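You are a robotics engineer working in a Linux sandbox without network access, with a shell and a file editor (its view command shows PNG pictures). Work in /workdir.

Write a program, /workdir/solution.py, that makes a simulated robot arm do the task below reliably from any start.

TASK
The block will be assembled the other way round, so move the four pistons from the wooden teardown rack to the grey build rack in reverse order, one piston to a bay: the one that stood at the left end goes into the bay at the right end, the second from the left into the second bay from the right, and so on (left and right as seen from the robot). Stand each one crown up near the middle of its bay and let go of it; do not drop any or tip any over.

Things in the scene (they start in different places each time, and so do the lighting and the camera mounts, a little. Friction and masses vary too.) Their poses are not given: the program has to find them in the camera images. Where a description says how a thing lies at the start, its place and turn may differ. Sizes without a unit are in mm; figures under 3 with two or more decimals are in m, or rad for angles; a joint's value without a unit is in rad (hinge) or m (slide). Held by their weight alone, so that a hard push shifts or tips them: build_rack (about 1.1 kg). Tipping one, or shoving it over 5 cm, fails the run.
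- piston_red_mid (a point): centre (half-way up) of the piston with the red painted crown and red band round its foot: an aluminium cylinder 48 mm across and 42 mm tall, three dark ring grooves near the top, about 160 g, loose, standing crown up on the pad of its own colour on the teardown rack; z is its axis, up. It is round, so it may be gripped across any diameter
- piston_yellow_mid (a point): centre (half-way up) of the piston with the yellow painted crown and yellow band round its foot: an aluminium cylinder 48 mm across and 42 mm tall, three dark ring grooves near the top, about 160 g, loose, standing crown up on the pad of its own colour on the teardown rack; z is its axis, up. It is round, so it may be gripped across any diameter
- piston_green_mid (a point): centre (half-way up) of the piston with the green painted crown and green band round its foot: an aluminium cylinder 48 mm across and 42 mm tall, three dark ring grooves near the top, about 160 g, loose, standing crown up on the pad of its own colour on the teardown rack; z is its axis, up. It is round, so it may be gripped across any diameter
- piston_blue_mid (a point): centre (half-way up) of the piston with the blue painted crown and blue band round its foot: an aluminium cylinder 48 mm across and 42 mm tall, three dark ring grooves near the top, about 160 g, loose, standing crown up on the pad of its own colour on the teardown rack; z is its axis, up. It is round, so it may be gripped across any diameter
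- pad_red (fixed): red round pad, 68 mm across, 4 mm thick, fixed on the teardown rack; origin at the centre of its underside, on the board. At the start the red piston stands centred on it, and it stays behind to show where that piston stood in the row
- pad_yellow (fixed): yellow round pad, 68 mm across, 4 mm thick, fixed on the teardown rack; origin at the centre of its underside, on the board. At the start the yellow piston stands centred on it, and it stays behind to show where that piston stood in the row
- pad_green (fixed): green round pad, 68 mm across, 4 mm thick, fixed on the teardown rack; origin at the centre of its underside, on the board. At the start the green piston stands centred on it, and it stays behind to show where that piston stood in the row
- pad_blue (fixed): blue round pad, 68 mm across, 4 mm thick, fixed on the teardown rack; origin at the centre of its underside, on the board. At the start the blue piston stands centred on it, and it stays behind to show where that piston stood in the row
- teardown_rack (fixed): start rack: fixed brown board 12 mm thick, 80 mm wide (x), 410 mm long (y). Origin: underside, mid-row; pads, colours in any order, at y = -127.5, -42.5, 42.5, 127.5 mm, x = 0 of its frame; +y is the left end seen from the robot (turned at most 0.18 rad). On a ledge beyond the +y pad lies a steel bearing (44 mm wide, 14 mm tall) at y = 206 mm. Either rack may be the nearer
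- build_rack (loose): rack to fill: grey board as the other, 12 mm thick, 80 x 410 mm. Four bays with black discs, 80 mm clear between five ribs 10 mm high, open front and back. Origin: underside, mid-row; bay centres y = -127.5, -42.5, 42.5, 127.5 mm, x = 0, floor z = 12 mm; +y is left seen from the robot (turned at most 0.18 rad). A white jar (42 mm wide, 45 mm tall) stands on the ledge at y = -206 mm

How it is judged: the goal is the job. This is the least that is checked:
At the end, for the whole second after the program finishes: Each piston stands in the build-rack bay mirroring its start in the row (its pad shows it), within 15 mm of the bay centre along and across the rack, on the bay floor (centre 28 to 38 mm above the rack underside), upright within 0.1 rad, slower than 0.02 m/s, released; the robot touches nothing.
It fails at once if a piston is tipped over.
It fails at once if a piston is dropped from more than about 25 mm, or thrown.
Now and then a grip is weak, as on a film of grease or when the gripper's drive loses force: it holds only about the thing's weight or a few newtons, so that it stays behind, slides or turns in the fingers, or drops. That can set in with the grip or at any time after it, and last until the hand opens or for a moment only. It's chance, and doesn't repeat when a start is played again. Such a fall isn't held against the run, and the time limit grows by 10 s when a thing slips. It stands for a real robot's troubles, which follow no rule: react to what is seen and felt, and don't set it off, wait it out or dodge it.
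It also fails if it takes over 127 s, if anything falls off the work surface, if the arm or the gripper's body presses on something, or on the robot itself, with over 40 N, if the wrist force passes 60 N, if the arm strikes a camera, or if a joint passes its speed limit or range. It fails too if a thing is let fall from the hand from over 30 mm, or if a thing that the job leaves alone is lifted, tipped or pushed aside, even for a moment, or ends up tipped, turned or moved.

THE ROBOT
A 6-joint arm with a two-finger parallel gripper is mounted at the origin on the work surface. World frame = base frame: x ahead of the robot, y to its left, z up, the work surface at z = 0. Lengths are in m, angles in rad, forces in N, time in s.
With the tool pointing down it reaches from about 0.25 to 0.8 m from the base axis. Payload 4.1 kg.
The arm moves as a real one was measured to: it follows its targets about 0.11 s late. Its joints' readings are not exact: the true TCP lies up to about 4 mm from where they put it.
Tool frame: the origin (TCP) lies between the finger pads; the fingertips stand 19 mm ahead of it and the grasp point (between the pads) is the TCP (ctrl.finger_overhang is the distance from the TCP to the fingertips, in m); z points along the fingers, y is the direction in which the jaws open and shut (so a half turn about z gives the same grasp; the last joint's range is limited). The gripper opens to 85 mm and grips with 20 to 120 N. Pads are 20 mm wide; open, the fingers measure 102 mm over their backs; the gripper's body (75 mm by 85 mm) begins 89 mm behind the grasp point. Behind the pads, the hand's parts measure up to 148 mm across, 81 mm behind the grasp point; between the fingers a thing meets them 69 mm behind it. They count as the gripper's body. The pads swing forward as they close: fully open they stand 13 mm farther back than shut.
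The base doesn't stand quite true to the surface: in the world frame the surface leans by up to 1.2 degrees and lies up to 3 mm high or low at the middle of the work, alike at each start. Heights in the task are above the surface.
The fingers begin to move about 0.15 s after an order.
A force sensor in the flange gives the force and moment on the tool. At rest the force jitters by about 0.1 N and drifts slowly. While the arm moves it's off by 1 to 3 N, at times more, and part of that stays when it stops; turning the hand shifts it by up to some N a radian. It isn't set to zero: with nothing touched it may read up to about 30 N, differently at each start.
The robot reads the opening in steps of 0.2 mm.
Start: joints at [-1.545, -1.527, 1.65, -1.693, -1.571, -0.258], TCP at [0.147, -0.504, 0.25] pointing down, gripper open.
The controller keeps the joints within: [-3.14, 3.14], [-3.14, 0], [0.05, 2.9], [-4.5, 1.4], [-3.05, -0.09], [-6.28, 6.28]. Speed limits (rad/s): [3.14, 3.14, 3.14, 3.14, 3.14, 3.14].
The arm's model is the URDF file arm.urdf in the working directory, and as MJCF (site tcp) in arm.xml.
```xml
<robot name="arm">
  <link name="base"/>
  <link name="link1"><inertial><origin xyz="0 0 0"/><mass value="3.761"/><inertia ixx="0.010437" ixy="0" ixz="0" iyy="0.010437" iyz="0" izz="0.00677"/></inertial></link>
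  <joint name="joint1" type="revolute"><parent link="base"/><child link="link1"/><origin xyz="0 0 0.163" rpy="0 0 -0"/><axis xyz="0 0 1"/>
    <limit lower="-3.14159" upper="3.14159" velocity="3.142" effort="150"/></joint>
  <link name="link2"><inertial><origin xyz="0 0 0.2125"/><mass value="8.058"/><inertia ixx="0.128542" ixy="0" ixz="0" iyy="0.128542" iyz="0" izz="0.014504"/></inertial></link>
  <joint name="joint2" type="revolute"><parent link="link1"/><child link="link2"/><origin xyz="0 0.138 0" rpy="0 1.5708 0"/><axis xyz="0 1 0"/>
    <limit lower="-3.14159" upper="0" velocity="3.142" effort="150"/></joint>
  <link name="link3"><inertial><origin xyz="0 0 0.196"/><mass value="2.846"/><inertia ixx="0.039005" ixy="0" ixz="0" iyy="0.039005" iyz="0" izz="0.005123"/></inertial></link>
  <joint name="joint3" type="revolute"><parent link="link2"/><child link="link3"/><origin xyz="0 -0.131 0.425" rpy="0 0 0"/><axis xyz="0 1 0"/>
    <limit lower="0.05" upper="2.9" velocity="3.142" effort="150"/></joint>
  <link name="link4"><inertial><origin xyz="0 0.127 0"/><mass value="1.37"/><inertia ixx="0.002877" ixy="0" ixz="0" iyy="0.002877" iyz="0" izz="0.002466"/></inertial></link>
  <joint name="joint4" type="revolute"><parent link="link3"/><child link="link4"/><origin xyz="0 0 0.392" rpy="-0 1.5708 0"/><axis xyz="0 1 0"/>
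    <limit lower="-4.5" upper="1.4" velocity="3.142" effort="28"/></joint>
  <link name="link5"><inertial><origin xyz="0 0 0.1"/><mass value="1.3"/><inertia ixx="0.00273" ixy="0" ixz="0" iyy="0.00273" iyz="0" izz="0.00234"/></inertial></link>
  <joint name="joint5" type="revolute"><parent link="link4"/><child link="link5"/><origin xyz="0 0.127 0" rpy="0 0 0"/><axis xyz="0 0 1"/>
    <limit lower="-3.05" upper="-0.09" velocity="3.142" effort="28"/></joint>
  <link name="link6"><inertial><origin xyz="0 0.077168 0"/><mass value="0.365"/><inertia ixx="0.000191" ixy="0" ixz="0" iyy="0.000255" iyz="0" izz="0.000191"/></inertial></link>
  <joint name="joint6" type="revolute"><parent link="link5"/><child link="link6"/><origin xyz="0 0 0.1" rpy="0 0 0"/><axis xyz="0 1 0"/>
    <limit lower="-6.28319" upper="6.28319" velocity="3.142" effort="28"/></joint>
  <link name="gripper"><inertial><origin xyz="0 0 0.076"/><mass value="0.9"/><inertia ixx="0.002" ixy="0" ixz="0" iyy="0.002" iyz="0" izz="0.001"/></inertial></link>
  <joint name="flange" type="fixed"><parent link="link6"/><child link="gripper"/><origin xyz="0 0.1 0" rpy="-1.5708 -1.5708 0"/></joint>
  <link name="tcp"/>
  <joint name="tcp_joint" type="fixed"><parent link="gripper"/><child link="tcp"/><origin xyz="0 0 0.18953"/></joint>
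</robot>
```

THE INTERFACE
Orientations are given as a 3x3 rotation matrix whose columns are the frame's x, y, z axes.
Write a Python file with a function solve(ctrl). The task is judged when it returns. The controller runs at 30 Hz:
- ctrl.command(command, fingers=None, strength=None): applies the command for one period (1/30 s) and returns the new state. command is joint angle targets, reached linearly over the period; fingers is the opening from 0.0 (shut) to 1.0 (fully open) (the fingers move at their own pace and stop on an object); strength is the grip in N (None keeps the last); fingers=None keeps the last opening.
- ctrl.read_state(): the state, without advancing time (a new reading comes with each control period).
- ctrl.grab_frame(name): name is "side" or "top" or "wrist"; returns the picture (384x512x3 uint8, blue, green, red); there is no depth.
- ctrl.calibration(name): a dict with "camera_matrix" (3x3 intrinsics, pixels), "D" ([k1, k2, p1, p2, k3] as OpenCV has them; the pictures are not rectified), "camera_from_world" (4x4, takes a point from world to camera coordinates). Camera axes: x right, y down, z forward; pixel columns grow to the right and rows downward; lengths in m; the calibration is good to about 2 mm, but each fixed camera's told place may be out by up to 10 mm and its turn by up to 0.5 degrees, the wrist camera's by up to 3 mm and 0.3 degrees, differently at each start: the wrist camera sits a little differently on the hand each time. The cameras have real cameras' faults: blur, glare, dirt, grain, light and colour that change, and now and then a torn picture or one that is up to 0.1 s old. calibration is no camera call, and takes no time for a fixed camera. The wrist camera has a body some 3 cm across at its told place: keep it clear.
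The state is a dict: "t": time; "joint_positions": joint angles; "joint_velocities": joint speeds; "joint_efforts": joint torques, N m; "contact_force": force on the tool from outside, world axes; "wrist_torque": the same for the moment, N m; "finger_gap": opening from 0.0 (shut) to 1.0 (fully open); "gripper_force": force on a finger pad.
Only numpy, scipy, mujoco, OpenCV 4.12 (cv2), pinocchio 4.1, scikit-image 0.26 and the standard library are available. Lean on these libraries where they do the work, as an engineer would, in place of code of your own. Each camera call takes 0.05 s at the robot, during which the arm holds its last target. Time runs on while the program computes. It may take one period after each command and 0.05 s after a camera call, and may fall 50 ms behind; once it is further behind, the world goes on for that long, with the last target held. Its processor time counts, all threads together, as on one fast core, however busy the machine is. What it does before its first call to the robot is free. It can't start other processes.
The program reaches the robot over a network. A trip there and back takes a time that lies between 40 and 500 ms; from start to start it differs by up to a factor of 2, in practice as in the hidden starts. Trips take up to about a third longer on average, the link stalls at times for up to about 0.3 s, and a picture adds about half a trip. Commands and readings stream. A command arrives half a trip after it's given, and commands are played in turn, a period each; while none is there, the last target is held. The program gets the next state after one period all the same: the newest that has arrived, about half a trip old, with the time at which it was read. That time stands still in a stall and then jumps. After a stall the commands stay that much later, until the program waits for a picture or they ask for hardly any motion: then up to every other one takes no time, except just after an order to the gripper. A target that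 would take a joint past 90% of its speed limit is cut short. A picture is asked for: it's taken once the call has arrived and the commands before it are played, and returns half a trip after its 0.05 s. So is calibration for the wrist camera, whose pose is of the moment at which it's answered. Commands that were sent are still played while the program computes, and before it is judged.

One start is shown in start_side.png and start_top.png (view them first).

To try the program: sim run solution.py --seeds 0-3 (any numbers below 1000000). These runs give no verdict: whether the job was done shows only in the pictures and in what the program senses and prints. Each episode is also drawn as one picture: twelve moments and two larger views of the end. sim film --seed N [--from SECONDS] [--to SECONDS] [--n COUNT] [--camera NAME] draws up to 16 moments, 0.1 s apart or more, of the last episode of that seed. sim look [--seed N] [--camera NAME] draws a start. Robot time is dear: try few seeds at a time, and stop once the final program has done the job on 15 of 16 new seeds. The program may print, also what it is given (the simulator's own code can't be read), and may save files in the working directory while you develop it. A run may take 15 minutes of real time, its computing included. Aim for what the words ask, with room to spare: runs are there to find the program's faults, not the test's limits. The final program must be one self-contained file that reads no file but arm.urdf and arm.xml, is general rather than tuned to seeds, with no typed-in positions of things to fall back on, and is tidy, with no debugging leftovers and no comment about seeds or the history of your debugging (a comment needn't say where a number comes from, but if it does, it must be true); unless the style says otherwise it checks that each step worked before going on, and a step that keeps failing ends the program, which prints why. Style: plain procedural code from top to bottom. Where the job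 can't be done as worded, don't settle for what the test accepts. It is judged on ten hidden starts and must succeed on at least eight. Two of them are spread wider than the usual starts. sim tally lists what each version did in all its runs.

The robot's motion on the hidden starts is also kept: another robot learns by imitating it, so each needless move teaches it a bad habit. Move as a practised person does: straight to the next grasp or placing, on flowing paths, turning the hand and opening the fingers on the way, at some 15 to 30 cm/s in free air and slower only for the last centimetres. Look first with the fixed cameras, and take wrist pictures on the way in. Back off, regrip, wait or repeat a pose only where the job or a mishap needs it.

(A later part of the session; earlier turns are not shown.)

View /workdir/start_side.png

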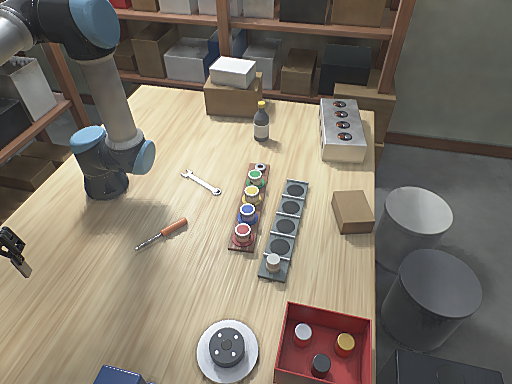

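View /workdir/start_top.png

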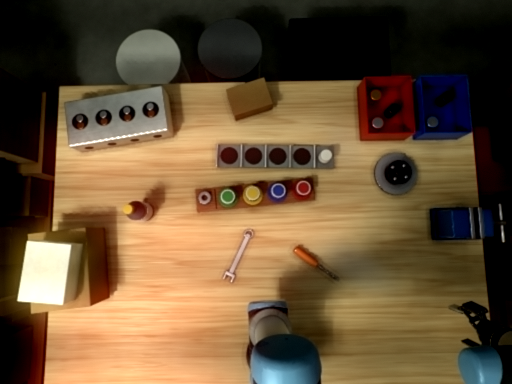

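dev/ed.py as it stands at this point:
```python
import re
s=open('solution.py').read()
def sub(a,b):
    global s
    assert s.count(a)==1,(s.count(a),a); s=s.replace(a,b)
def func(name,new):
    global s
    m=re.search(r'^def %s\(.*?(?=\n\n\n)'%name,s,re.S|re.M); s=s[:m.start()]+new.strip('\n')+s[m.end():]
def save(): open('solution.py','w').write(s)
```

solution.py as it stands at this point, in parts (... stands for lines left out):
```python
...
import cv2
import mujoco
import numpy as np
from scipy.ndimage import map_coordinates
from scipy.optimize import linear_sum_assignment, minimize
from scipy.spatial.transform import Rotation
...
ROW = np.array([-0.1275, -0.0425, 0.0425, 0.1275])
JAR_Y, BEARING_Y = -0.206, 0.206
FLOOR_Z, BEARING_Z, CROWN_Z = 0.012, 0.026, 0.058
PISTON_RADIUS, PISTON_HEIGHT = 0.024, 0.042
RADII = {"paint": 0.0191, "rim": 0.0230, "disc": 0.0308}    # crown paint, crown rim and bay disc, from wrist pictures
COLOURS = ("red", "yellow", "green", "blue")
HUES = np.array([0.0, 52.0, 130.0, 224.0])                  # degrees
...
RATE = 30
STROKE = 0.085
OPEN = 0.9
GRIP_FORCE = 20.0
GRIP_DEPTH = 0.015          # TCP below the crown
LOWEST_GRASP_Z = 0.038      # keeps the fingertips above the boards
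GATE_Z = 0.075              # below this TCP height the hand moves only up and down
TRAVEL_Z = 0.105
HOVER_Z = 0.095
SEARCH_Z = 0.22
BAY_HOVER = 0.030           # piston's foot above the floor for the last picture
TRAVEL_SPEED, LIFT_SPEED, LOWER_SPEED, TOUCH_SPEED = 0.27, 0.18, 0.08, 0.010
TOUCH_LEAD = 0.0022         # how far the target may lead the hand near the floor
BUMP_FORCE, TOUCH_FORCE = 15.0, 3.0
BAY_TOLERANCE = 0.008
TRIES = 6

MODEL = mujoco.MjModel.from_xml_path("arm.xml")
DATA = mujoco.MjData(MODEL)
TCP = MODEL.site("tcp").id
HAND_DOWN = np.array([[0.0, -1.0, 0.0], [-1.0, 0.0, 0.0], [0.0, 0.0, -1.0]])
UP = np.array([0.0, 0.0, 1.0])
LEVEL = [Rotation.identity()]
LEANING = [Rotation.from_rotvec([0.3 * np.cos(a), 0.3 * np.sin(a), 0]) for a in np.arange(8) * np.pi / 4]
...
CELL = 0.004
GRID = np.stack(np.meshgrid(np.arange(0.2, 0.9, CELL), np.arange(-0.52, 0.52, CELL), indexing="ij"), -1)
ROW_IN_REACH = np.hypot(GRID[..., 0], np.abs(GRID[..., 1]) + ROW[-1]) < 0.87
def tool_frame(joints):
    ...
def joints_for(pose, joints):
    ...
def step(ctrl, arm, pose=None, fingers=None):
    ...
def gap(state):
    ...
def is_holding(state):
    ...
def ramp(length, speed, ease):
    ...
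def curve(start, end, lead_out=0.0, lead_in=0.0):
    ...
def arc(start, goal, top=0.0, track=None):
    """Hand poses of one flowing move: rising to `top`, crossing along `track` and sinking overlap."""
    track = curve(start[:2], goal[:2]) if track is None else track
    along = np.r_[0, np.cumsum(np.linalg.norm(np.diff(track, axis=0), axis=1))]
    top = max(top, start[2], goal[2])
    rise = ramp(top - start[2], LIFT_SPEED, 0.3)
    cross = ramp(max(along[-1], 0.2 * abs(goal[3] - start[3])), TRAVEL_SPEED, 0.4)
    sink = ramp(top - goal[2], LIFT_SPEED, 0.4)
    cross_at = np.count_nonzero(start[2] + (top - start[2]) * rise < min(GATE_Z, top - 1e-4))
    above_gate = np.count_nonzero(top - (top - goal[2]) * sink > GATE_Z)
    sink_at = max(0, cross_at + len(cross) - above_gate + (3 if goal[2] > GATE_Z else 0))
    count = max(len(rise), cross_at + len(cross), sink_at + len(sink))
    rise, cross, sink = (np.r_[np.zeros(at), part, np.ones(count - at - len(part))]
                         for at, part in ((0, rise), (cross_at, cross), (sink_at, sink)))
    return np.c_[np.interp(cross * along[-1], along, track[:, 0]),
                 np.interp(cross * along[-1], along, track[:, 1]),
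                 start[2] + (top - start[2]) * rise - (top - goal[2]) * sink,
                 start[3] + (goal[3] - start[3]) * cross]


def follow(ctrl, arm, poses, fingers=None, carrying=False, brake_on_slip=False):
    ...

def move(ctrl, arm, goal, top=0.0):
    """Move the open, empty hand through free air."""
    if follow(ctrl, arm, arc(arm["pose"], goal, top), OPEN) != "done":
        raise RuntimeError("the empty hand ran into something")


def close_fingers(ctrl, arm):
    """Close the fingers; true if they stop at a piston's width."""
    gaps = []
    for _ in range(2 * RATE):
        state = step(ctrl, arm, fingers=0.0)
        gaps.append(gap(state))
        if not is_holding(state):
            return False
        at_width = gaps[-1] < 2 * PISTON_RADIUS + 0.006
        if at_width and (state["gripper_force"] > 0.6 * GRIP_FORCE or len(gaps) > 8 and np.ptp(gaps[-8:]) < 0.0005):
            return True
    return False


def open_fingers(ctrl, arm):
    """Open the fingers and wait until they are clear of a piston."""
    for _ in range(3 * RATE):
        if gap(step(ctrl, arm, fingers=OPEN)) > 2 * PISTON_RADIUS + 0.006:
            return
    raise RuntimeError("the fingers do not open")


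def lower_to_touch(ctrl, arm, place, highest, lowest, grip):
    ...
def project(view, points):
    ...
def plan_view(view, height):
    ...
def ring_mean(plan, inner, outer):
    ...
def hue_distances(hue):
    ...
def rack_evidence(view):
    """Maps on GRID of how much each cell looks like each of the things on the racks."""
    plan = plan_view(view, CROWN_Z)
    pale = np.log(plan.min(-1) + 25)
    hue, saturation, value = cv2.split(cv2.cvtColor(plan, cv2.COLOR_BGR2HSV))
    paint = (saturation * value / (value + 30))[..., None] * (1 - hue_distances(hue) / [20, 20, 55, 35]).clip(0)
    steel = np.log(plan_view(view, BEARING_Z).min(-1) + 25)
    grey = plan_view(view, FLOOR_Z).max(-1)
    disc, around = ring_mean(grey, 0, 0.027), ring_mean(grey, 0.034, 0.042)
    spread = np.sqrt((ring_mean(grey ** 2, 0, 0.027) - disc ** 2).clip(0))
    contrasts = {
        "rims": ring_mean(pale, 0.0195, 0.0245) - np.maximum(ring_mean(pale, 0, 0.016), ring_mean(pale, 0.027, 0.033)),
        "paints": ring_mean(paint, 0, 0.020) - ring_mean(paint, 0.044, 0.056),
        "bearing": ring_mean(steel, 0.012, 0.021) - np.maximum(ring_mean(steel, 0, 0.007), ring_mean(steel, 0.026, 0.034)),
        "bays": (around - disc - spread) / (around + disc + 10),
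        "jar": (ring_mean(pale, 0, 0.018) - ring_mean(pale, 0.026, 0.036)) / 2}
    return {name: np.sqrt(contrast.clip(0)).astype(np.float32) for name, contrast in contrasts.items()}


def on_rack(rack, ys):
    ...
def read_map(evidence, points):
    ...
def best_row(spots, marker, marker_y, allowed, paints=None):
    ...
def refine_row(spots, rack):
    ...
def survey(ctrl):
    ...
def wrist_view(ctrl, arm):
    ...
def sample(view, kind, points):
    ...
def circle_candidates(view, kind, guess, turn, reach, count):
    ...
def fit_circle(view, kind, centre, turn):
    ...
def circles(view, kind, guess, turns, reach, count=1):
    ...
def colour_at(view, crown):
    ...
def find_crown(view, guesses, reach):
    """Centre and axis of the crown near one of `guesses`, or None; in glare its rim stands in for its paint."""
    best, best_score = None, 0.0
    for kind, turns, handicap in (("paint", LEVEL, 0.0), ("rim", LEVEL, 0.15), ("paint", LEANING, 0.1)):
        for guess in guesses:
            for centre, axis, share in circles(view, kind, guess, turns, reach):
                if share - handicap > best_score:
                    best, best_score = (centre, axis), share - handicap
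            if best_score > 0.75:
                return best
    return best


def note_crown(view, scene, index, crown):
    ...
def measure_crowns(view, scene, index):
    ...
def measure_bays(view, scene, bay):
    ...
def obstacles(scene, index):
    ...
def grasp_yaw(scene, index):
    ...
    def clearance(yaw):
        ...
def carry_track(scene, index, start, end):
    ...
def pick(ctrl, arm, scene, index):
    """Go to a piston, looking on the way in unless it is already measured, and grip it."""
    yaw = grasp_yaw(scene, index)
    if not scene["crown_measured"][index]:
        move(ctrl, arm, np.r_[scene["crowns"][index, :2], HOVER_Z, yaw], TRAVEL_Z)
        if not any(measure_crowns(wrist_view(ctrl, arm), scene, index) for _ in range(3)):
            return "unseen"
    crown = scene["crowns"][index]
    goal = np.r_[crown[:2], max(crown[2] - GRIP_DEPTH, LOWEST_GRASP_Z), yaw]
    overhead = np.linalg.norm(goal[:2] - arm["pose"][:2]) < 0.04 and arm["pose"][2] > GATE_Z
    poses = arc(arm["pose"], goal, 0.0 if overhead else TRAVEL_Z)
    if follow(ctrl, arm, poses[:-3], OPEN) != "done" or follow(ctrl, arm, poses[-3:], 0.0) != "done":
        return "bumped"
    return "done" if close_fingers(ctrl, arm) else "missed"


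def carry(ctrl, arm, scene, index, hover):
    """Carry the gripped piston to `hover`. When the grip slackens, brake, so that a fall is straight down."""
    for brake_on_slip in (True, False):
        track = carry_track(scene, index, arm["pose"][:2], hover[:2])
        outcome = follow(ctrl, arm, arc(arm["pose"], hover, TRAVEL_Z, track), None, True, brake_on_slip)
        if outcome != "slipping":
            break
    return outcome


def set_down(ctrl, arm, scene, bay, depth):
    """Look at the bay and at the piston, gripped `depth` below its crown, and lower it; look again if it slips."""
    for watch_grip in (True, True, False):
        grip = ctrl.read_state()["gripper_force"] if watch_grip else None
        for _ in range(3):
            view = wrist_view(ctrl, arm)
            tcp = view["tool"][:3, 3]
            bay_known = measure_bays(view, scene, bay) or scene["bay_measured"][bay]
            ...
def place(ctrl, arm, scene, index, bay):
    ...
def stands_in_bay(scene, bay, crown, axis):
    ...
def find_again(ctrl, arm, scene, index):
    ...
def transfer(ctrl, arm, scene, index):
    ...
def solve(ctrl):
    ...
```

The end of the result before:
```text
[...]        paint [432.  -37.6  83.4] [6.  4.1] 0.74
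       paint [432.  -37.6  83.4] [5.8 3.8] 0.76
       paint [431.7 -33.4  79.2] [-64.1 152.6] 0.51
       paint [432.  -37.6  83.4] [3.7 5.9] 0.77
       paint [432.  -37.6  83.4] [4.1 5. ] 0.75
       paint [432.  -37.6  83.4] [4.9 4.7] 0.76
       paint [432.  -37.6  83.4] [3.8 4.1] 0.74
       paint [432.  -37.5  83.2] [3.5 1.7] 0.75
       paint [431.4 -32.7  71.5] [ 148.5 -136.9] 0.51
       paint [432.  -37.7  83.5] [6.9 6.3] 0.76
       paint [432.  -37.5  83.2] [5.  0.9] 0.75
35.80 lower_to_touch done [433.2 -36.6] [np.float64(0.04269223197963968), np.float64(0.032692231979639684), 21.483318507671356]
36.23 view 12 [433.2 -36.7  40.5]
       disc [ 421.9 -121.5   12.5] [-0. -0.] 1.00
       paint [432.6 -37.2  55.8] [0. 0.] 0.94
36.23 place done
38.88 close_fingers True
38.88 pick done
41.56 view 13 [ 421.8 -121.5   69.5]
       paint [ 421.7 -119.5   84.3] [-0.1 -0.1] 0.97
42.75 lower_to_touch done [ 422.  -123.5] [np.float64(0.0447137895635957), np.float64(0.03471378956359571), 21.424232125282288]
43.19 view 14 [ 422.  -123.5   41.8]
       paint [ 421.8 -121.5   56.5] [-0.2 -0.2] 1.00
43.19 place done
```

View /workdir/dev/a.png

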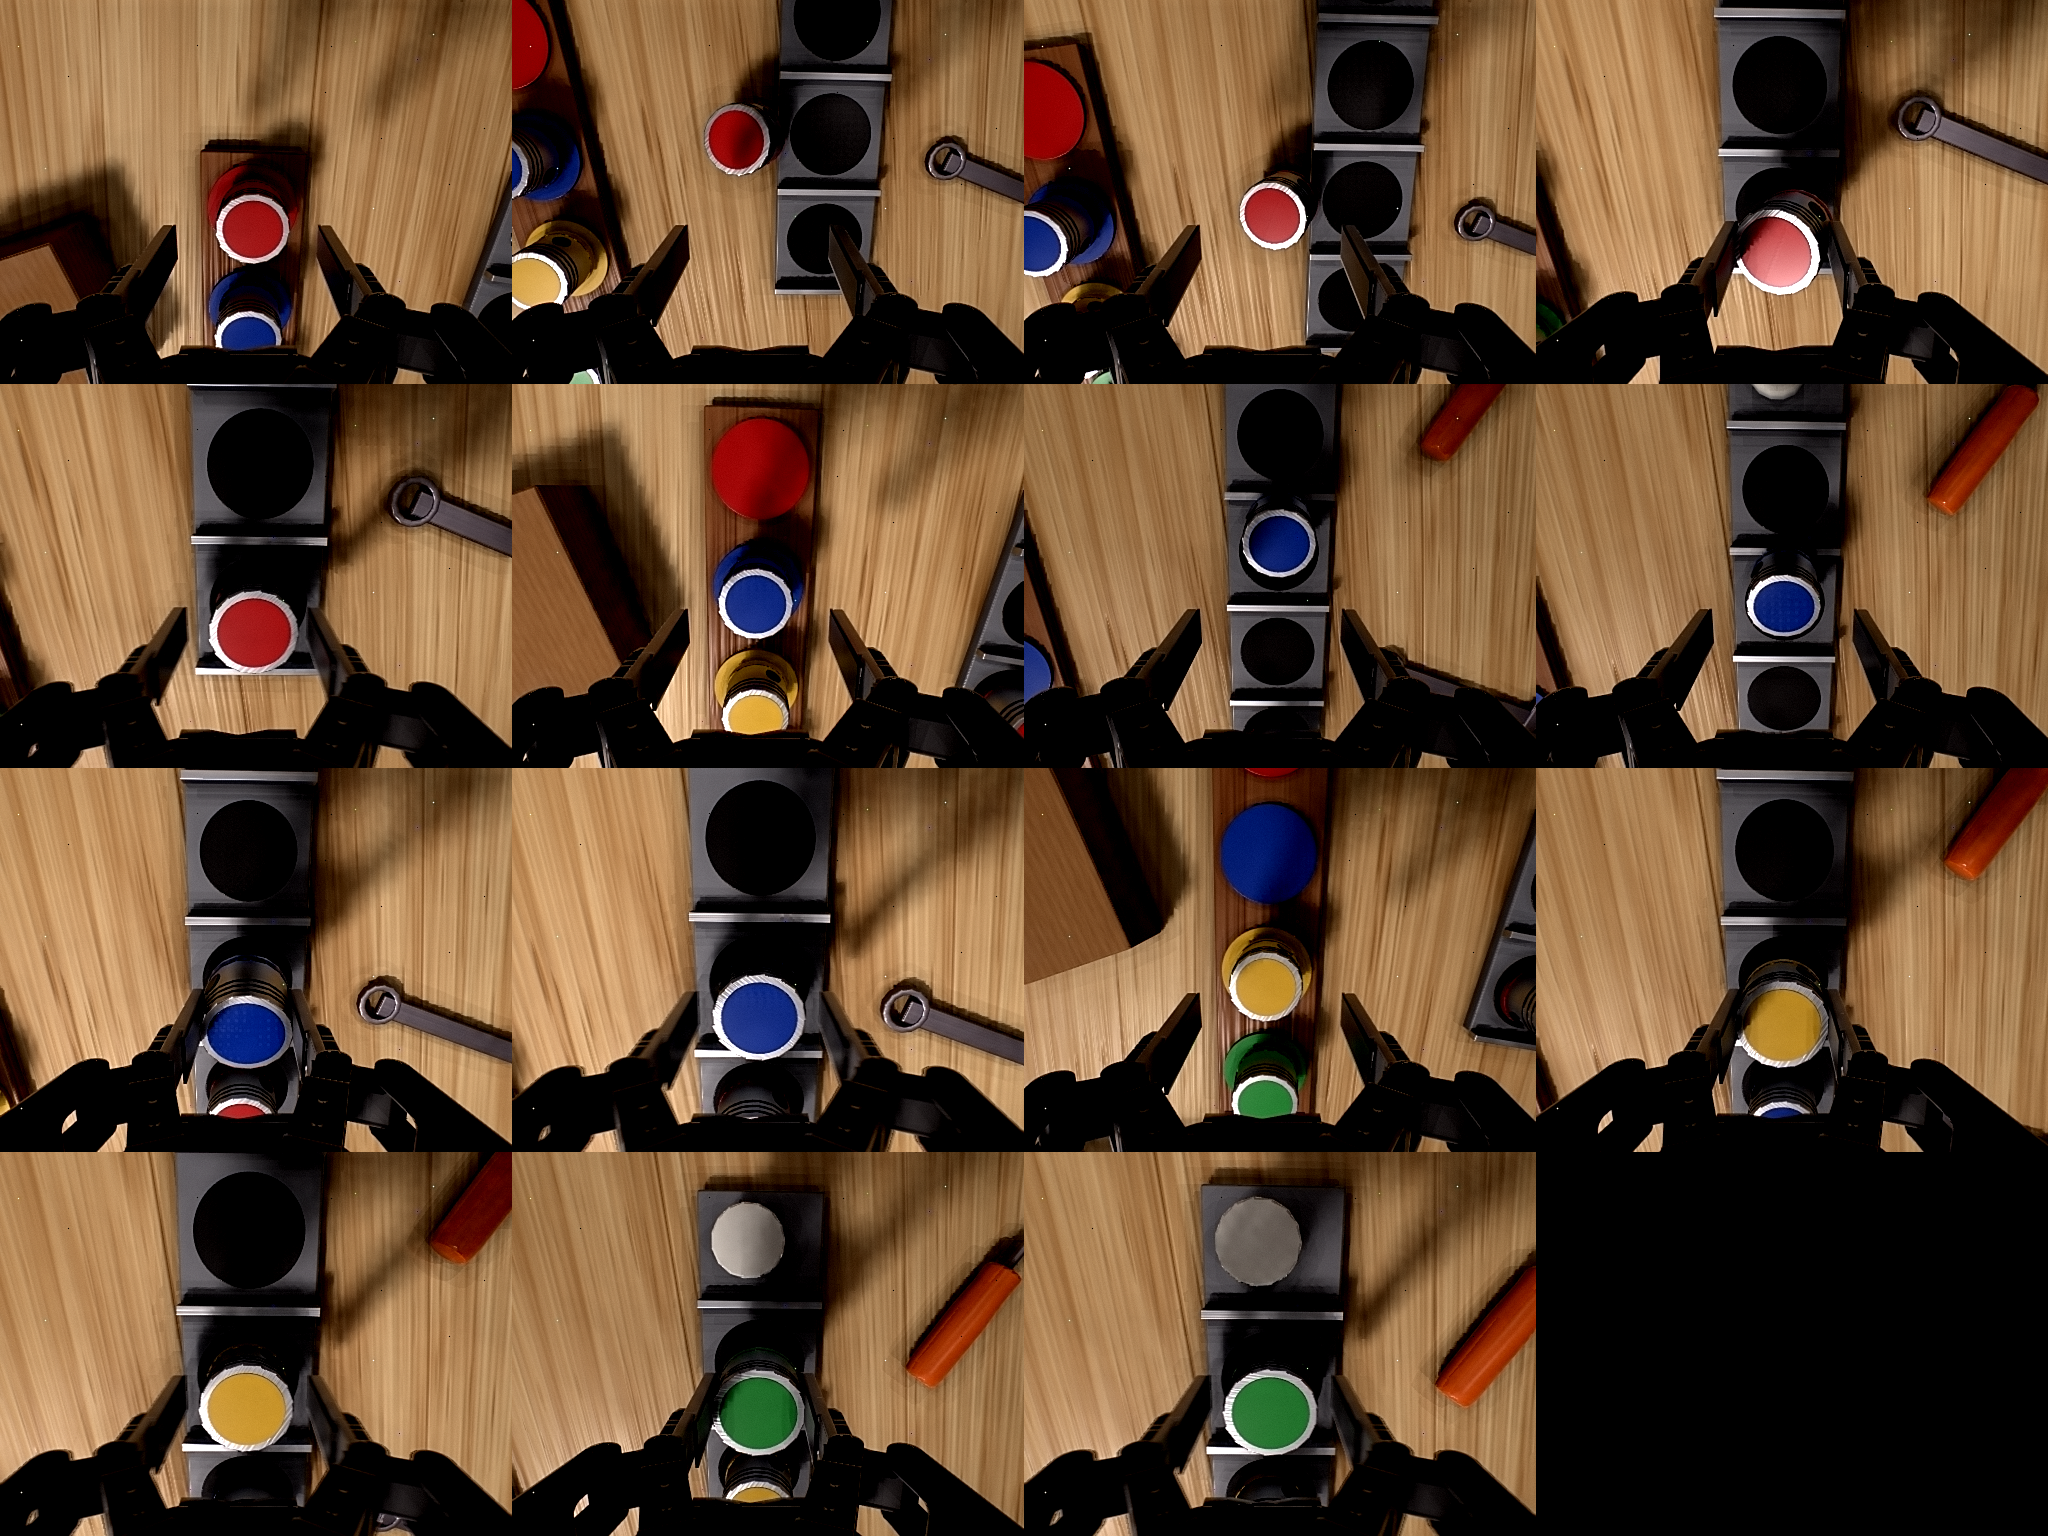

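```bash
cd /workdir; python3 - <<'E'
import sys;sys.path.insert(0,'dev')
from ed import *
sub('''                if share - handicap > best_score:
                    best, best_score = (centre, axis), share - handicap
            if best_score > 0.75:''','''                score = share - handicap - 0.2 * np.linalg.norm(axis[:2])
                if score > best_score:
                    best, best_score = (centre, axis), score
            if best_score > 0.7:''')
func('close_fingers','''
def close_fingers(ctrl, arm):
    """Close the fingers; true if they press on a piston (a leaning one is wider) or rest at its width."""
    excess = []
    for _ in range(2 * RATE):
        state = step(ctrl, arm, fingers=0.0)
        if not is_holding(state):
            return False
        excess.append(gap(state) - 2 * PISTON_RADIUS)
        pressing = excess[-1] < 0.014 and state["gripper_force"] > 0.7 * GRIP_FORCE
        resting = excess[-1] < 0.004 and len(excess) > 8 and np.ptp(excess[-8:]) < 0.0005
        if pressing or resting:
            return True
    return False
''')
sub('''    for _ in range(3 * RATE):
        if gap(step(ctrl, arm, fingers=OPEN)) > 2 * PISTON_RADIUS + 0.006:''','''    clear = np.clip(gap(ctrl.read_state()), 2 * PISTON_RADIUS, 0.064) + 0.006
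    for _ in range(3 * RATE):
        if gap(step(ctrl, arm, fingers=OPEN)) > clear:''')
func('carry','''
def carry(ctrl, arm, scene, index, hover):
    """Carry the gripped piston to `hover`. When the grip slackens, brake, so that a fall is straight down."""
    top = TRAVEL_Z
    for brake_on_slip in (True, False, False):
        track = carry_track(scene, index, arm["pose"][:2], hover[:2])
        outcome = follow(ctrl, arm, arc(arm["pose"], hover, top, track), carrying=True, brake_on_slip=brake_on_slip)
        if outcome in ("done", "lost"):
            return outcome
        if outcome == "bumped":
            top += 0.025
    raise RuntimeError("the carried piston keeps running into something")
''')
sub('''        "bearing": ring_mean(steel, 0.012, 0.021) - np.maximum(ring_mean(steel, 0, 0.007), ring_mean(steel, 0.026, 0.034)),''','''        "bearing": (ring_mean(steel, 0.012, 0.021)
                    - np.maximum(ring_mean(steel, 0, 0.007), ring_mean(steel, 0.026, 0.034))),''')
sub("TRAVEL_SPEED, LIFT_SPEED","TRAVEL_SPEED, LIFT_SPEED") if False else None
sub('''    cross = ramp(max(along[-1], 0.2 * abs(goal[3] - start[3])), TRAVEL_SPEED, 0.4)''','''    cross = ramp(max(along[-1], 0.2 * abs(goal[3] - start[3])), TRAVEL_SPEED, 0.4)''')
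save()
E
cat solution.py; awk 'length>120' solution.py
```

```text
"""Move four pistons from the teardown rack to the build rack in reverse order.

The fixed cameras find both racks; the wrist camera measures each crown and bay on the way in;
the force sensor feels the piston land. A hand pose is (x, y, z, yaw) with the fingers down;
at yaw 0 the jaws close along x, across the racks. Pistons and bays are counted from the right.
"""
import cv2
import mujoco
import numpy as np
from scipy.ndimage import map_coordinates
from scipy.optimize import linear_sum_assignment, minimize
from scipy.spatial.transform import Rotation

cv2.setNumThreads(1)

# The parts (m).
ROW = np.array([-0.1275, -0.0425, 0.0425, 0.1275])
JAR_Y, BEARING_Y = -0.206, 0.206
FLOOR_Z, BEARING_Z, CROWN_Z = 0.012, 0.026, 0.058
PISTON_RADIUS, PISTON_HEIGHT = 0.024, 0.042
RADII = {"paint": 0.0191, "rim": 0.0230, "disc": 0.0308}    # crown paint, crown rim and bay disc, from wrist pictures
COLOURS = ("red", "yellow", "green", "blue")
HUES = np.array([0.0, 52.0, 130.0, 224.0])                  # degrees

# The hand.
RATE = 30
STROKE = 0.085
OPEN = 0.9
GRIP_FORCE = 20.0
GRIP_DEPTH = 0.015          # TCP below the crown
LOWEST_GRASP_Z = 0.038      # keeps the fingertips above the boards
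GATE_Z = 0.075              # below this TCP height the hand moves only up and down
TRAVEL_Z = 0.105
HOVER_Z = 0.095
SEARCH_Z = 0.22
BAY_HOVER = 0.030           # piston's foot above the floor for the last picture
TRAVEL_SPEED, LIFT_SPEED, LOWER_SPEED, TOUCH_SPEED = 0.27, 0.18, 0.08, 0.010
TOUCH_LEAD = 0.0022         # how far the target may lead the hand near the floor
BUMP_FORCE, TOUCH_FORCE = 15.0, 3.0
BAY_TOLERANCE = 0.008
TRIES = 6

MODEL = mujoco.MjModel.from_xml_path("arm.xml")
DATA = mujoco.MjData(MODEL)
TCP = MODEL.site("tcp").id
HAND_DOWN = np.array([[0.0, -1.0, 0.0], [-1.0, 0.0, 0.0], [0.0, 0.0, -1.0]])
UP = np.array([0.0, 0.0, 1.0])
LEVEL = [Rotation.identity()]
LEANING = [Rotation.from_rotvec([0.3 * np.cos(a), 0.3 * np.sin(a), 0]) for a in np.arange(8) * np.pi / 4]

# The part of the surface that is searched for the racks, as a grid seen from above.
CELL = 0.004
GRID = np.stack(np.meshgrid(np.arange(0.2, 0.9, CELL), np.arange(-0.52, 0.52, CELL), indexing="ij"), -1)
ROW_IN_REACH = np.hypot(GRID[..., 0], np.abs(GRID[..., 1]) + ROW[-1]) < 0.87


# ---------------------------------------------------------------- arm

def tool_frame(joints):
    DATA.qpos[:] = joints
    mujoco.mj_kinematics(MODEL, DATA)
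    frame = np.eye(4)
    frame[:3, :3] = DATA.site_xmat[TCP].reshape(3, 3)
    frame[:3, 3] = DATA.site_xpos[TCP]
    return frame


def joints_for(pose, joints):
    """Inverse kinematics by Newton steps from nearby joint angles."""
    wanted = Rotation.from_euler("z", pose[3]).as_matrix() @ HAND_DOWN
    jacobian = np.zeros((6, 6))
    for _ in range(12):
        frame = tool_frame(joints)
        error = np.r_[pose[:3] - frame[:3, 3], Rotation.from_matrix(wanted @ frame[:3, :3].T).as_rotvec()]
        if np.abs(error).max() < 1e-5:
            break
        mujoco.mj_comPos(MODEL, DATA)
        mujoco.mj_jacSite(MODEL, DATA, jacobian[:3], jacobian[3:], TCP)
        joints = joints + np.linalg.solve(jacobian, error)
    inside = np.all((joints > MODEL.jnt_range[:, 0]) & (joints < MODEL.jnt_range[:, 1]))
    if np.abs(error).max() > 1e-4 or not inside:
        raise RuntimeError(f"the pose {pose.round(3)} is out of reach")
    return joints


def step(ctrl, arm, pose=None, fingers=None):
    """Command one period; `arm` keeps the last commanded pose and joints."""
    if pose is not None:
        arm["joints"] = joints_for(pose, arm["joints"])
        arm["pose"] = np.array(pose)
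    return ctrl.command(arm["joints"], fingers=fingers, strength=GRIP_FORCE)


def gap(state):
    return state["finger_gap"] * STROKE


def is_holding(state):
    return gap(state) > 2 * PISTON_RADIUS - 0.008


def ramp(length, speed, ease):
    """Share of a move done after each period: steady `speed`, eased in and out over `ease` seconds."""
    steady = np.ones(max(1, int(np.ceil(abs(length) / speed * RATE))))
    done = np.cumsum(np.convolve(steady, np.hanning(round(ease * RATE) + 1)[1:-1]))
    return done / done[-1]


def curve(start, end, lead_out=0.0, lead_in=0.0):
    """Points of a Bezier curve in the plane; a straight line without leads."""
    t = np.linspace(0, 1, 60)[:, None]
    return ((1 - t) ** 3 * start + 3 * t * (1 - t) ** 2 * (start + lead_out)
            + 3 * t ** 2 * (1 - t) * (end + lead_in) + t ** 3 * end)


def arc(start, goal, top=0.0, track=None):
    """Hand poses of one flowing move: rising to `top`, crossing along `track` and sinking overlap."""
    track = curve(start[:2], goal[:2]) if track is None else track
    along = np.r_[0, np.cumsum(np.linalg.norm(np.diff(track, axis=0), axis=1))]
    top = max(top, start[2], goal[2])
    rise = ramp(top - start[2], LIFT_SPEED, 0.3)
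    cross = ramp(max(along[-1], 0.2 * abs(goal[3] - start[3])), TRAVEL_SPEED, 0.4)
    sink = ramp(top - goal[2], LIFT_SPEED, 0.4)
    cross_at = np.count_nonzero(start[2] + (top - start[2]) * rise < min(GATE_Z, top - 1e-4))
    above_gate = np.count_nonzero(top - (top - goal[2]) * sink > GATE_Z)
    sink_at = max(0, cross_at + len(cross) - above_gate + (3 if goal[2] > GATE_Z else 0))
    count = max(len(rise), cross_at + len(cross), sink_at + len(sink))
    rise, cross, sink = (np.r_[np.zeros(at), part, np.ones(count - at - len(part))]
                         for at, part in ((0, rise), (cross_at, cross), (sink_at, sink)))
    return np.c_[np.interp(cross * along[-1], along, track[:, 0]),
                 np.interp(cross * along[-1], along, track[:, 1]),
                 start[2] + (top - start[2]) * rise - (top - goal[2]) * sink,
                 start[3] + (goal[3] - start[3]) * cross]


def follow(ctrl, arm, poses, fingers=None, carrying=False, brake_on_slip=False):
    """Play a move. Returns "done", or stops early and returns "bumped", "lost" or "slipping"."""
    forces, grips = [], []
    for k, pose in enumerate(poses):
        state = step(ctrl, arm, pose, fingers)
        forces.append(state["contact_force"])
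        grips.append(state["gripper_force"])
        if k > 12 and np.linalg.norm(forces[-1] - np.median(forces[-12:], axis=0)) > BUMP_FORCE:
            return "bumped"
        slipping = brake_on_slip and k < len(poses) - RATE // 2 and grips[-1] < 0.7 * np.median(grips)
        if slipping or carrying and not is_holding(state):
            for index in k + np.cumsum(np.linspace(0.85, 0.1, 7)):
                pose = np.array([np.interp(index, np.arange(len(poses)), axis) for axis in poses.T])
                state = step(ctrl, arm, pose, None if slipping else OPEN)
            return "slipping" if slipping and is_holding(state) else "lost"
    return "done"


def move(ctrl, arm, goal, top=0.0):
    """Move the open, empty hand through free air."""
    if follow(ctrl, arm, arc(arm["pose"], goal, top), OPEN) != "done":
        raise RuntimeError("the empty hand ran into something")


def close_fingers(ctrl, arm):
    """Close the fingers; true if they press on a piston (a leaning one is wider) or rest at its width."""
    excess = []
    for _ in range(2 * RATE):
        state = step(ctrl, arm, fingers=0.0)
        if not is_holding(state):
            return False
        excess.append(gap(state) - 2 * PISTON_RADIUS)
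        pressing = excess[-1] < 0.014 and state["gripper_force"] > 0.7 * GRIP_FORCE
        resting = excess[-1] < 0.004 and len(excess) > 8 and np.ptp(excess[-8:]) < 0.0005
        if pressing or resting:
            return True
    return False


def open_fingers(ctrl, arm):
    """Open the fingers and wait until they are clear of a piston."""
    clear = np.clip(gap(ctrl.read_state()), 2 * PISTON_RADIUS, 0.064) + 0.006
    for _ in range(3 * RATE):
        if gap(step(ctrl, arm, fingers=OPEN)) > clear:
            return
    raise RuntimeError("the fingers do not open")


def lower_to_touch(ctrl, arm, place, highest, lowest, grip):
    """Lower the piston onto `place`, ever slower down to TCP height `highest`, until it is felt to land.

    The target never leads the measured height by much, which bounds the force when the link stalls.
    A weak grip passes on too little force to feel, so reaching `lowest` counts as landed too.
    Returns "done", "lost", or "slipping" if the pad force strays from `grip` high above the floor.
    """
    start, state = arm["pose"], ctrl.read_state()
    across = ramp(np.linalg.norm(place - start[:2]), LOWER_SPEED, 0.3)
    height, forces = start[2], [state["contact_force"][2]] * 8
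    for k in range(10 * RATE):
        measured = tool_frame(state["joint_positions"])[2, 3]
        to_go = max(0.0, measured - highest)
        if not is_holding(state):
            return "lost"
        if forces[-1] - np.median(forces[-12:]) > TOUCH_FORCE * (1 if to_go < 0.003 else 3) or measured < lowest:
            step(ctrl, arm, np.r_[arm["pose"][:2], max(height, measured), start[3]], OPEN)
            return "done"
        if grip is not None and to_go > 0.002 and abs(state["gripper_force"] - grip) > 0.25 * grip:
            return "slipping"
        speed = min(TOUCH_SPEED + 3.5 * max(0.0, height - highest), LOWER_SPEED, 0.015 * (k + 1))
        height = min(height, max(height - speed / RATE, measured - TOUCH_LEAD - 0.5 * to_go))
        share = across[min(k, len(across) - 1)]
        state = step(ctrl, arm, np.r_[start[:2] + share * (place - start[:2]), height, start[3]])
        forces.append(state["contact_force"][2])
    raise RuntimeError("the hand does not come down to the bay")


# ---------------------------------------------------------------- fixed cameras

def project(view, points):
    """Pixels of world points (the lenses' distortion is radial)."""
    pose, matrix, (k1, k2, _, _, k3) = view["camera_from_world"], view["camera_matrix"], view["D"]
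    seen = points @ pose[:3, :3].T + pose[:3, 3]
    flat = seen[..., :2] / np.maximum(seen[..., 2:], 1e-3)
    r2 = (flat ** 2).sum(-1, keepdims=True)
    return (flat * (1 + r2 * (k1 + r2 * (k2 + r2 * k3))) * np.diag(matrix)[:2] + matrix[:2, 2]).astype(np.float32)


def plan_view(view, height):
    """The picture laid flat on GRID at the given height."""
    pixels = project(view, np.dstack([GRID, np.full(GRID.shape[:2], height)]))
    image = cv2.GaussianBlur(view["image"].astype(np.float32), (0, 0), 0.7)
    return cv2.remap(image, pixels, None, cv2.INTER_LINEAR, borderMode=cv2.BORDER_REPLICATE)


def ring_mean(plan, inner, outer):
    half = int(outer / CELL) + 1
    radius = np.hypot(*np.mgrid[-half:half + 1, -half:half + 1]) * CELL
    ring = ((radius >= inner) & (radius <= outer)).astype(np.float32)
    return cv2.filter2D(plan, -1, ring / ring.sum())


def hue_distances(hue):
    return np.abs((np.subtract.outer(hue, HUES) + 180) % 360 - 180)


def rack_evidence(view):
    """Maps on GRID of how much each cell looks like each of the things on the racks."""
    plan = plan_view(view, CROWN_Z)
    pale = np.log(plan.min(-1) + 25)
    hue, saturation, value = cv2.split(cv2.cvtColor(plan, cv2.COLOR_BGR2HSV))
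    paint = (saturation * value / (value + 30))[..., None] * (1 - hue_distances(hue) / [20, 20, 55, 35]).clip(0)
    steel = np.log(plan_view(view, BEARING_Z).min(-1) + 25)
    grey = plan_view(view, FLOOR_Z).max(-1)
    disc, around = ring_mean(grey, 0, 0.027), ring_mean(grey, 0.034, 0.042)
    spread = np.sqrt((ring_mean(grey ** 2, 0, 0.027) - disc ** 2).clip(0))
    contrasts = {
        "rims": ring_mean(pale, 0.0195, 0.0245) - np.maximum(ring_mean(pale, 0, 0.016), ring_mean(pale, 0.027, 0.033)),
        "paints": ring_mean(paint, 0, 0.020) - ring_mean(paint, 0.044, 0.056),
        "bearing": (ring_mean(steel, 0.012, 0.021)
                    - np.maximum(ring_mean(steel, 0, 0.007), ring_mean(steel, 0.026, 0.034))),
        "bays": (around - disc - spread) / (around + disc + 10),
        "jar": (ring_mean(pale, 0, 0.018) - ring_mean(pale, 0.026, 0.036)) / 2}
    return {name: np.sqrt(contrast.clip(0)).astype(np.float32) for name, contrast in contrasts.items()}


def on_rack(rack, ys):
    """Where the points of a rack's middle line lie; a rack is (x, y, yaw)."""
    return rack[:2] + np.multiply.outer(ys, [-np.sin(rack[2]), np.cos(rack[2])])


def read_map(evidence, points):
    return map_coordinates(evidence, ((points - GRID[0, 0]) / CELL).T, order=1)


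def best_row(spots, marker, marker_y, allowed, paints=None):
    """The rack that best fits `spots` at its four places, `marker` on its ledge and, if given, four `paints`."""
    best_score, best_rack = -1.0, None
    marker = cv2.dilate(marker, np.ones((3, 3)))
    for yaw in np.arange(-0.36, 0.37, 0.04):
        *shifts, marker_shift = -np.rint(on_rack(np.array([0, 0, yaw]), np.r_[ROW, marker_y]) / CELL).astype(int)
        score = sum(np.roll(spots, shift, (0, 1)) for shift in shifts) + np.roll(marker, marker_shift, (0, 1))
        if paints is not None:
            score += np.maximum.reduce([np.roll(paints, shift, (0, 1)) for shift in shifts]) @ np.ones(4, np.float32)
        cell = np.unravel_index(np.argmax(score * allowed), score.shape)
        if score[cell] > best_score:
            best_score, best_rack = score[cell], np.r_[GRID[cell], yaw]
    return best_rack, best_score


def refine_row(spots, rack):
    smooth = cv2.GaussianBlur(spots, (0, 0), 1.0)
    simplex = rack + np.vstack([np.zeros(3), np.diag([CELL, CELL, 0.03])])
    return minimize(lambda trial: -read_map(smooth, on_rack(trial, ROW)).sum(), rack, method="Nelder-Mead",
                    options={"initial_simplex": simplex, "xatol": 3e-4, "fatol": 1e-3}).x


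def survey(ctrl):
    """Find both racks, and the pistons' colours, with the fixed cameras."""
    for _ in range(3):
        top_image = np.median([ctrl.grab_frame("top") for _ in range(3)], axis=0)
        top = rack_evidence(dict(ctrl.calibration("top"), image=top_image))
        side = rack_evidence(dict(ctrl.calibration("side"), image=ctrl.grab_frame("side")))
        both = {name: top[name] + 0.5 * side[name] for name in top}
        teardown, teardown_score = best_row(both["rims"], both["bearing"], BEARING_Y, ROW_IN_REACH, both["paints"])
        beside = np.abs((GRID - teardown[:2]) @ [np.cos(teardown[2]), np.sin(teardown[2])]) > 0.07
        build, build_score = best_row(both["bays"], both["jar"], JAR_Y, ROW_IN_REACH & beside)
        if teardown_score > 2.5 and build_score > 1.5:
            break
    else:
        raise RuntimeError("the fixed cameras do not show both racks")
    teardown, build = refine_row(top["rims"], teardown), refine_row(top["bays"], build)
    likeness = np.array([read_map(paint, on_rack(teardown, ROW)) for paint in cv2.split(both["paints"])]).T
    return {"teardown": teardown, "build": build,
            "colours": linear_sum_assignment(likeness, maximize=True)[1],
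            "crowns": np.c_[on_rack(teardown, ROW), np.full(4, CROWN_Z)],
            "crown_measured": np.zeros(4, bool),
            "bays": np.c_[on_rack(build, ROW), np.full(4, FLOOR_Z)],
< truncated lines 313-329 >
...ussianBlur(image.astype(np.float32), (0, 0), 0.8)
    b, g, r = cv2.split(smooth)
    return dict(arm["lens"], image=image, tool=tool, eye=camera[:3, 3], camera_from_world=np.linalg.inv(camera),
                smooth=smooth, disc=20 * np.sqrt((b + g + r) / 3 + 3), rim=-(b + g + r) / 3,
                paint=cv2.min(cv2.min(b, g), r) - 0.5 * cv2.max(cv2.max(b, g), r))


def sample(view, kind, points):
    return cv2.remap(view[kind], project(view, points), None, cv2.INTER_LINEAR, borderValue=(np.nan,) * 3)


def circle_candidates(view, kind, guess, turn, reach, count):
    """The likeliest centres of a circle, leaning by `turn`, within `reach` of `guess`: a vote of edge directions."""
    radius = RADII[kind]
    half_ring = int(radius * 1000) + 3
    half = half_ring + int(reach * 1000)
    offsets = np.dstack([*np.mgrid[-half:half + 1, -half:half + 1], np.zeros((2 * half + 1,) * 2)]) / 1000
    offsets = offsets @ turn.as_matrix().T
    patch = sample(view, kind, guess + offsets)
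    slopes = np.nan_to_num(np.dstack([cv2.Sobel(patch, -1, 0, 1), cv2.Sobel(patch, -1, 1, 0)]) / 8)
    slopes /= np.linalg.norm(slopes, axis=-1, keepdims=True) + 1.0
    spokes = np.dstack(np.mgrid[-half_ring:half_ring + 1, -half_ring:half_ring + 1])
    lengths = np.linalg.norm(spokes, axis=-1, keepdims=True) + 1e-6
    ring = np.exp(-0.5 * (lengths - radius * 1000) ** 2)
    votes = cv2.matchTemplate(slopes, (ring / ring.sum() * spokes / lengths).astype(np.float32), cv2.TM_CCORR)
    centres = []
    for _ in range(count):
        _, vote, _, (column, row) = cv2.minMaxLoc(votes)
        if vote > 0.2:
            centres.append(guess + offsets[row + half_ring, column + half_ring])
        cv2.circle(votes, (column, row), 15, 0, -1)
    return centres


def fit_circle(view, kind, centre, turn):
    """Fit a circle of known radius to the edges around `centre`; only a leaning one is free to turn.

    Returns its centre, its axis and the share of its outline that lies on an edge.
    """
    angles = np.linspace(0, 2 * np.pi, 96, endpoint=False)
    rows = np.arange(len(angles))
    radius, lean = RADII[kind], 0.2 if turn.magnitude() > 0 else 0.005
    stiffness = np.diag((0.001 / np.array([0.05, 0.05, 0.05, lean, lean, 0.01])) ** 2)
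    pitch = 0.00025
    for reach, scatter in ((0.003, 0.0015), (0.0025, 0.0008), (0.0018, 0.0006), (0.0012, 0.0004)):
        spokes, axis = turn.apply(np.c_[np.cos(angles), np.sin(angles), 0 * angles]), turn.apply(UP)
        steps = np.arange(-reach - 2 * pitch, reach + 2.5 * pitch, pitch)
        points = centre + spokes[:, None] * (radius + steps)[:, None]
        slope = np.nan_to_num(np.gradient(sample(view, kind, points), axis=1))[:, 1:-1]
        if reach < 0.002:       # colour edges are blurred, so the last rounds take the sharp change of brightness too
            colour_slope = np.nan_to_num(np.gradient(sample(view, "smooth", points), axis=1))[:, 1:-1]
            slope = np.linalg.norm(colour_slope, axis=-1) * (slope.sum(1, keepdims=True) > 2)
        peak = slope[:, 1:-1].argmax(1) + 1
        before, at, after = (slope[rows, peak + k] for k in (-1, 0, 1))
        found = (at > 0.1) & (at >= before) & (at >= after)
        offset = steps[peak + 1] + pitch / 2 * (before - after) / np.minimum(before - 2 * at + after, -1e-6)
        rays = centre + radius * spokes - view["eye"]
        shift = spokes - np.outer((spokes * rays).sum(1) / (rays @ axis), axis)
        jacobian = np.c_[shift, radius * np.cross(spokes, shift)]
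        pull = stiffness @ np.r_[0, 0, 0, turn.as_rotvec()]
        change = np.zeros(6)
        for _ in range(3):
            weighted = jacobian.T * (found / (1 + ((offset - jacobian @ change) / scatter) ** 2) ** 2)
            change = np.linalg.solve(weighted @ jacobian + stiffness, weighted @ offset - pull)
        centre, turn = centre + change[:3], Rotation.from_rotvec(change[3:]) * turn
    return centre, turn.apply(UP), np.mean(found & (np.abs(offset - jacobian @ change) < 0.0005))


def circles(view, kind, guess, turns, reach, count=1):
    """Yield the centre, axis and outline share of each well-fitting circle near `guess`."""
    for turn in turns:
        for candidate in circle_candidates(view, kind, guess, turn, reach, count):
            centre, axis, share = fit_circle(view, kind, candidate, turn)
            if share > 0.62 and abs(centre[2] - guess[2]) < 0.02 and axis[2] > np.cos(0.7):
                yield centre, axis, share


def colour_at(view, crown):
    """Index in COLOURS of a crown's paint, or None if it looks white."""
    spots = crown + np.array([[(x, y, 0) for x in (-0.008, 0, 0.008)] for y in (-0.008, 0, 0.008)])
    paint = np.median(sample(view, "smooth", spots), axis=(0, 1))
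    hue, saturation, _ = cv2.cvtColor(np.float32([[paint]]), cv2.COLOR_BGR2HSV)[0, 0]
    return hue_distances(hue).argmin() if saturation > 0.25 else None


def find_crown(view, guesses, reach):
    """Centre and axis of the crown near one of `guesses`, or None; in glare its rim stands in for its paint."""
    best, best_score = None, 0.0
    for kind, turns, handicap in (("paint", LEVEL, 0.0), ("rim", LEVEL, 0.15), ("paint", LEANING, 0.1)):
        for guess in guesses:
            for centre, axis, share in circles(view, kind, guess, turns, reach):
                score = share - handicap - 0.2 * np.linalg.norm(axis[:2])
                if score > best_score:
                    best, best_score = (centre, axis), score
            if best_score > 0.7:
                return best
    return best


def note_crown(view, scene, index, crown):
    scene["crowns"][index], scene["crown_measured"][index] = crown, True
    colour = colour_at(view, crown)
    if colour is not None:
        scene["colours"][index] = colour


def measure_crowns(view, scene, index):
    """Update the crown to be picked next and its waiting neighbour; true if the first was seen."""
    seen = find_crown(view, [scene["crowns"][index]], 0.035)
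    if seen is None:
        return False
    crown, axis = seen
    if not scene["aligned"]:
        fixed_camera_error = np.r_[(crown - scene["crowns"][index])[:2], 0]
        scene["crowns"] += fixed_camera_error
        scene["bays"] += fixed_camera_error
        scene["aligned"] = True
    note_crown(view, scene, index, crown)
    if axis[2] < np.cos(0.12):      # aim at the middle of a leaning piston
        scene["crowns"][index, :2] -= PISTON_HEIGHT / 2 * axis[:2]
    elif index < 3:
        for neighbour, *_ in circles(view, "paint", scene["crowns"][index + 1], LEVEL, 0.012):
            if abs(neighbour[2] - crown[2]) < 0.008:
                ray = neighbour - view["eye"]
                note_crown(view, scene, index + 1, view["eye"] + ray * (crown[2] - view["eye"][2]) / ray[2])
    return True


def measure_bays(view, scene, bay):
    """Update the bays from the empty one right of `bay`, which lies under the camera; true if it was seen."""
    bays, measured = scene["bays"], scene["bay_measured"]
    if bay > 0:
        for centre, *_ in circles(view, "disc", bays[bay - 1], LEVEL, 0.03):
            # A bay seen before tells how far the whole rack has moved; a new one corrects only those not yet seen.
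            bays[measured[bay - 1] | ~measured] += centre - bays[bay - 1]
            measured[bay - 1] = True
            return True
    return False


# ---------------------------------------------------------------- the job

def obstacles(scene, index):
    """Where the other pistons, the jar and the bearing stand."""
    return np.vstack([np.delete(scene["crowns"][:, :2], index, 0),
                      on_rack(scene["build"], JAR_Y), on_rack(scene["teardown"], BEARING_Y)])


def grasp_yaw(scene, index):
    """Jaws across the nearer rack, turned only as far as the fingers need to clear other things."""
    place = scene["crowns"][index, :2]
    rack = min(scene["teardown"], scene["build"], key=lambda r: np.linalg.norm(on_rack(r, ROW) - place, axis=1).min())
    others = obstacles(scene, index)

    def clearance(yaw):
        fingers = place + np.outer([-0.05, -0.035, 0.035, 0.05], [np.cos(yaw), np.sin(yaw)])
        return min(0.042, np.linalg.norm(fingers[:, None] - others, axis=-1).min())

    return max(rack[2] + np.array([0, 0.3, -0.3, 0.6, -0.6, 0.9, -0.9, 1.2, -1.2, 1.55]), key=clearance)


def carry_track(scene, index, start, end):
    """The straightest way to the bay that does not lead over another piston or the jar."""
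    others = obstacles(scene, index)[:-1]
    across = np.array([np.cos(scene["build"][2]), np.sin(scene["build"][2])])
    across *= np.sign(across @ (end - start))
    leads = sorted(((a, b) for a in np.arange(0, 0.13, 0.03) for b in np.arange(0, 0.13, 0.03)), key=sum)
    tracks = [curve(start, end, a * across, -b * across) for a, b in leads]
    return max(tracks, key=lambda t: min(2 * PISTON_RADIUS + 0.005, np.linalg.norm(t[:, None] - others, axis=-1).min()))


def pick(ctrl, arm, scene, index):
    """Go to a piston, looking on the way in unless it is already measured, and grip it."""
    yaw = grasp_yaw(scene, index)
    if not scene["crown_measured"][index]:
        move(ctrl, arm, np.r_[scene["crowns"][index, :2], HOVER_Z, yaw], TRAVEL_Z)
        if not any(measure_crowns(wrist_view(ctrl, arm), scene, index) for _ in range(3)):
            return "unseen"
    crown = scene["crowns"][index]
    goal = np.r_[crown[:2], max(crown[2] - GRIP_DEPTH, LOWEST_GRASP_Z), yaw]
    overhead = np.linalg.norm(goal[:2] - arm["pose"][:2]) < 0.04 and arm["pose"][2] > GATE_Z
    poses = arc(arm["pose"], goal, 0.0 if overhead else TRAVEL_Z)
    if follow(ctrl, arm, poses[:-3], OPEN) != "done" or follow(ctrl, arm, poses[-3:], 0.0) != "done":
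        return "bumped"
    return "done" if close_fingers(ctrl, arm) else "missed"


def carry(ctrl, arm, scene, index, hover):
    """Carry the gripped piston to `hover`. When the grip slackens, brake, so that a fall is straight down."""
    top = TRAVEL_Z
    for brake_on_slip in (True, False, False):
        track = carry_track(scene, index, arm["pose"][:2], hover[:2])
        outcome = follow(ctrl, arm, arc(arm["pose"], hover, top, track), carrying=True, brake_on_slip=brake_on_slip)
        if outcome in ("done", "lost"):
            return outcome
        if outcome == "bumped":
            top += 0.025
    raise RuntimeError("the carried piston keeps running into something")


def set_down(ctrl, arm, scene, bay, depth):
    """Look at the bay and at the piston, gripped `depth` below its crown, and lower it; look again if it slips."""
    for watch_grip in (True, True, False):
        grip = ctrl.read_state()["gripper_force"] if watch_grip else None
        for _ in range(3):
            view = wrist_view(ctrl, arm)
            tcp = view["tool"][:3, 3]
            bay_known = measure_bays(view, scene, bay) or scene["bay_measured"][bay]
            held = find_crown(view, [tcp + (depth - slide) * UP for slide in (0.0, 0.012, 0.024)], 0.012)
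            if bay_known and held is not None:
                break
        crown, axis = held if held is not None else (tcp + depth * UP, UP)
        foot = crown - PISTON_HEIGHT * axis - PISTON_RADIUS * np.linalg.norm(axis[:2]) * UP
        landing = tcp + scene["bays"][bay] - foot
        margin = 0.005 if bay_known and held is not None else 0.012
        highest = max(landing[2] + margin, FLOOR_Z + PISTON_HEIGHT - depth)
        outcome = lower_to_touch(ctrl, arm, landing[:2], highest, landing[2] - margin, grip)
        if outcome != "slipping":
            break
    return outcome


def place(ctrl, arm, scene, index, bay):
    """Carry the gripped piston to its bay, set it down, let go and check how it stands."""
    bays = scene["bays"]
    depth = scene["crowns"][index, 2] - arm["pose"][2]
    hover = np.r_[bays[bay] + (BAY_HOVER + PISTON_HEIGHT - depth) * UP, scene["build"][2]]
    outcome = carry(ctrl, arm, scene, index, hover)
    if outcome == "done":
        outcome = set_down(ctrl, arm, scene, bay, depth)
    if outcome != "done":
        return outcome
    open_fingers(ctrl, arm)
    for _ in range(4):
        view = wrist_view(ctrl, arm)
        measure_bays(view, scene, bay)
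        seen = find_crown(view, [bays[bay] + PISTON_HEIGHT * UP], 0.03)
        if seen is not None and stands_in_bay(scene, bay, *seen):
            scene["crowns"][index] = seen[0]
            return "done"
    return "misplaced"


def stands_in_bay(scene, bay, crown, axis):
    error = crown - PISTON_HEIGHT * UP - scene["bays"][bay]
    return np.linalg.norm(error[:2]) < BAY_TOLERANCE and abs(error[2]) < 0.012 and axis[2] > np.cos(0.15)


def find_again(ctrl, arm, scene, index):
    """After a mishap, look for the piston's colour: first from where the hand is, then from higher up."""
    open_fingers(ctrl, arm)
    scene["crown_measured"][:] = False
    x, y, z, yaw = arm["pose"]
    for height, turns in ((max(z, HOVER_Z), LEVEL + LEANING), (SEARCH_Z, LEVEL), (SEARCH_Z, LEVEL + LEANING)):
        if height > arm["pose"][2] + 0.001:
            move(ctrl, arm, np.array([x, y, height, yaw]))
        view = wrist_view(ctrl, arm)
        for crown, axis, _ in circles(view, "paint", np.array([x, y, 0.052]), turns, 0.03 + height, 5):
            if colour_at(view, crown) == scene["colours"][index]:
                scene["crowns"][index] = crown
                return crown, axis
    raise RuntimeError(f"the {COLOURS[scene['colours'][index]]} piston is nowhere to be seen crown up")


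def transfer(ctrl, arm, scene, index):
    """Bring one piston to the bay that mirrors its place in the row."""
    bay = 3 - index
    for _ in range(TRIES):
        outcome = pick(ctrl, arm, scene, index)
        if outcome == "done":
            outcome = place(ctrl, arm, scene, index, bay)
        name = COLOURS[scene["colours"][index]]
        if outcome != "done":
            print(f"{name} piston: {outcome}, looking for it again")
        if outcome == "done" or stands_in_bay(scene, bay, *find_again(ctrl, arm, scene, index)):
            offset = np.linalg.norm((scene["crowns"][index] - scene["bays"][bay])[:2])
            print(f"{name} piston stands in bay {bay + 1} from the right, {offset * 1000:.1f} mm off its centre")
            return
    raise RuntimeError(f"the {name} piston was not placed in {TRIES} tries")


def solve(ctrl):
    joints = ctrl.read_state()["joint_positions"]
    tool, lens = tool_frame(joints), ctrl.calibration("wrist")
    arm = {"joints": joints, "pose": np.r_[tool[:3, 3], np.arctan2(tool[0, 0], -tool[1, 0])],
           "lens": lens, "camera_mount": np.linalg.inv(lens["camera_from_world"] @ tool)}
    try:
        scene = survey(ctrl)
        for index in range(4):
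            transfer(ctrl, arm, scene, index)
        move(ctrl, arm, np.r_[arm["pose"][:2], TRAVEL_Z, arm["pose"][3]])
        print("all four pistons are in the build rack")
    except RuntimeError as problem:
        print("stopped:", problem)
```

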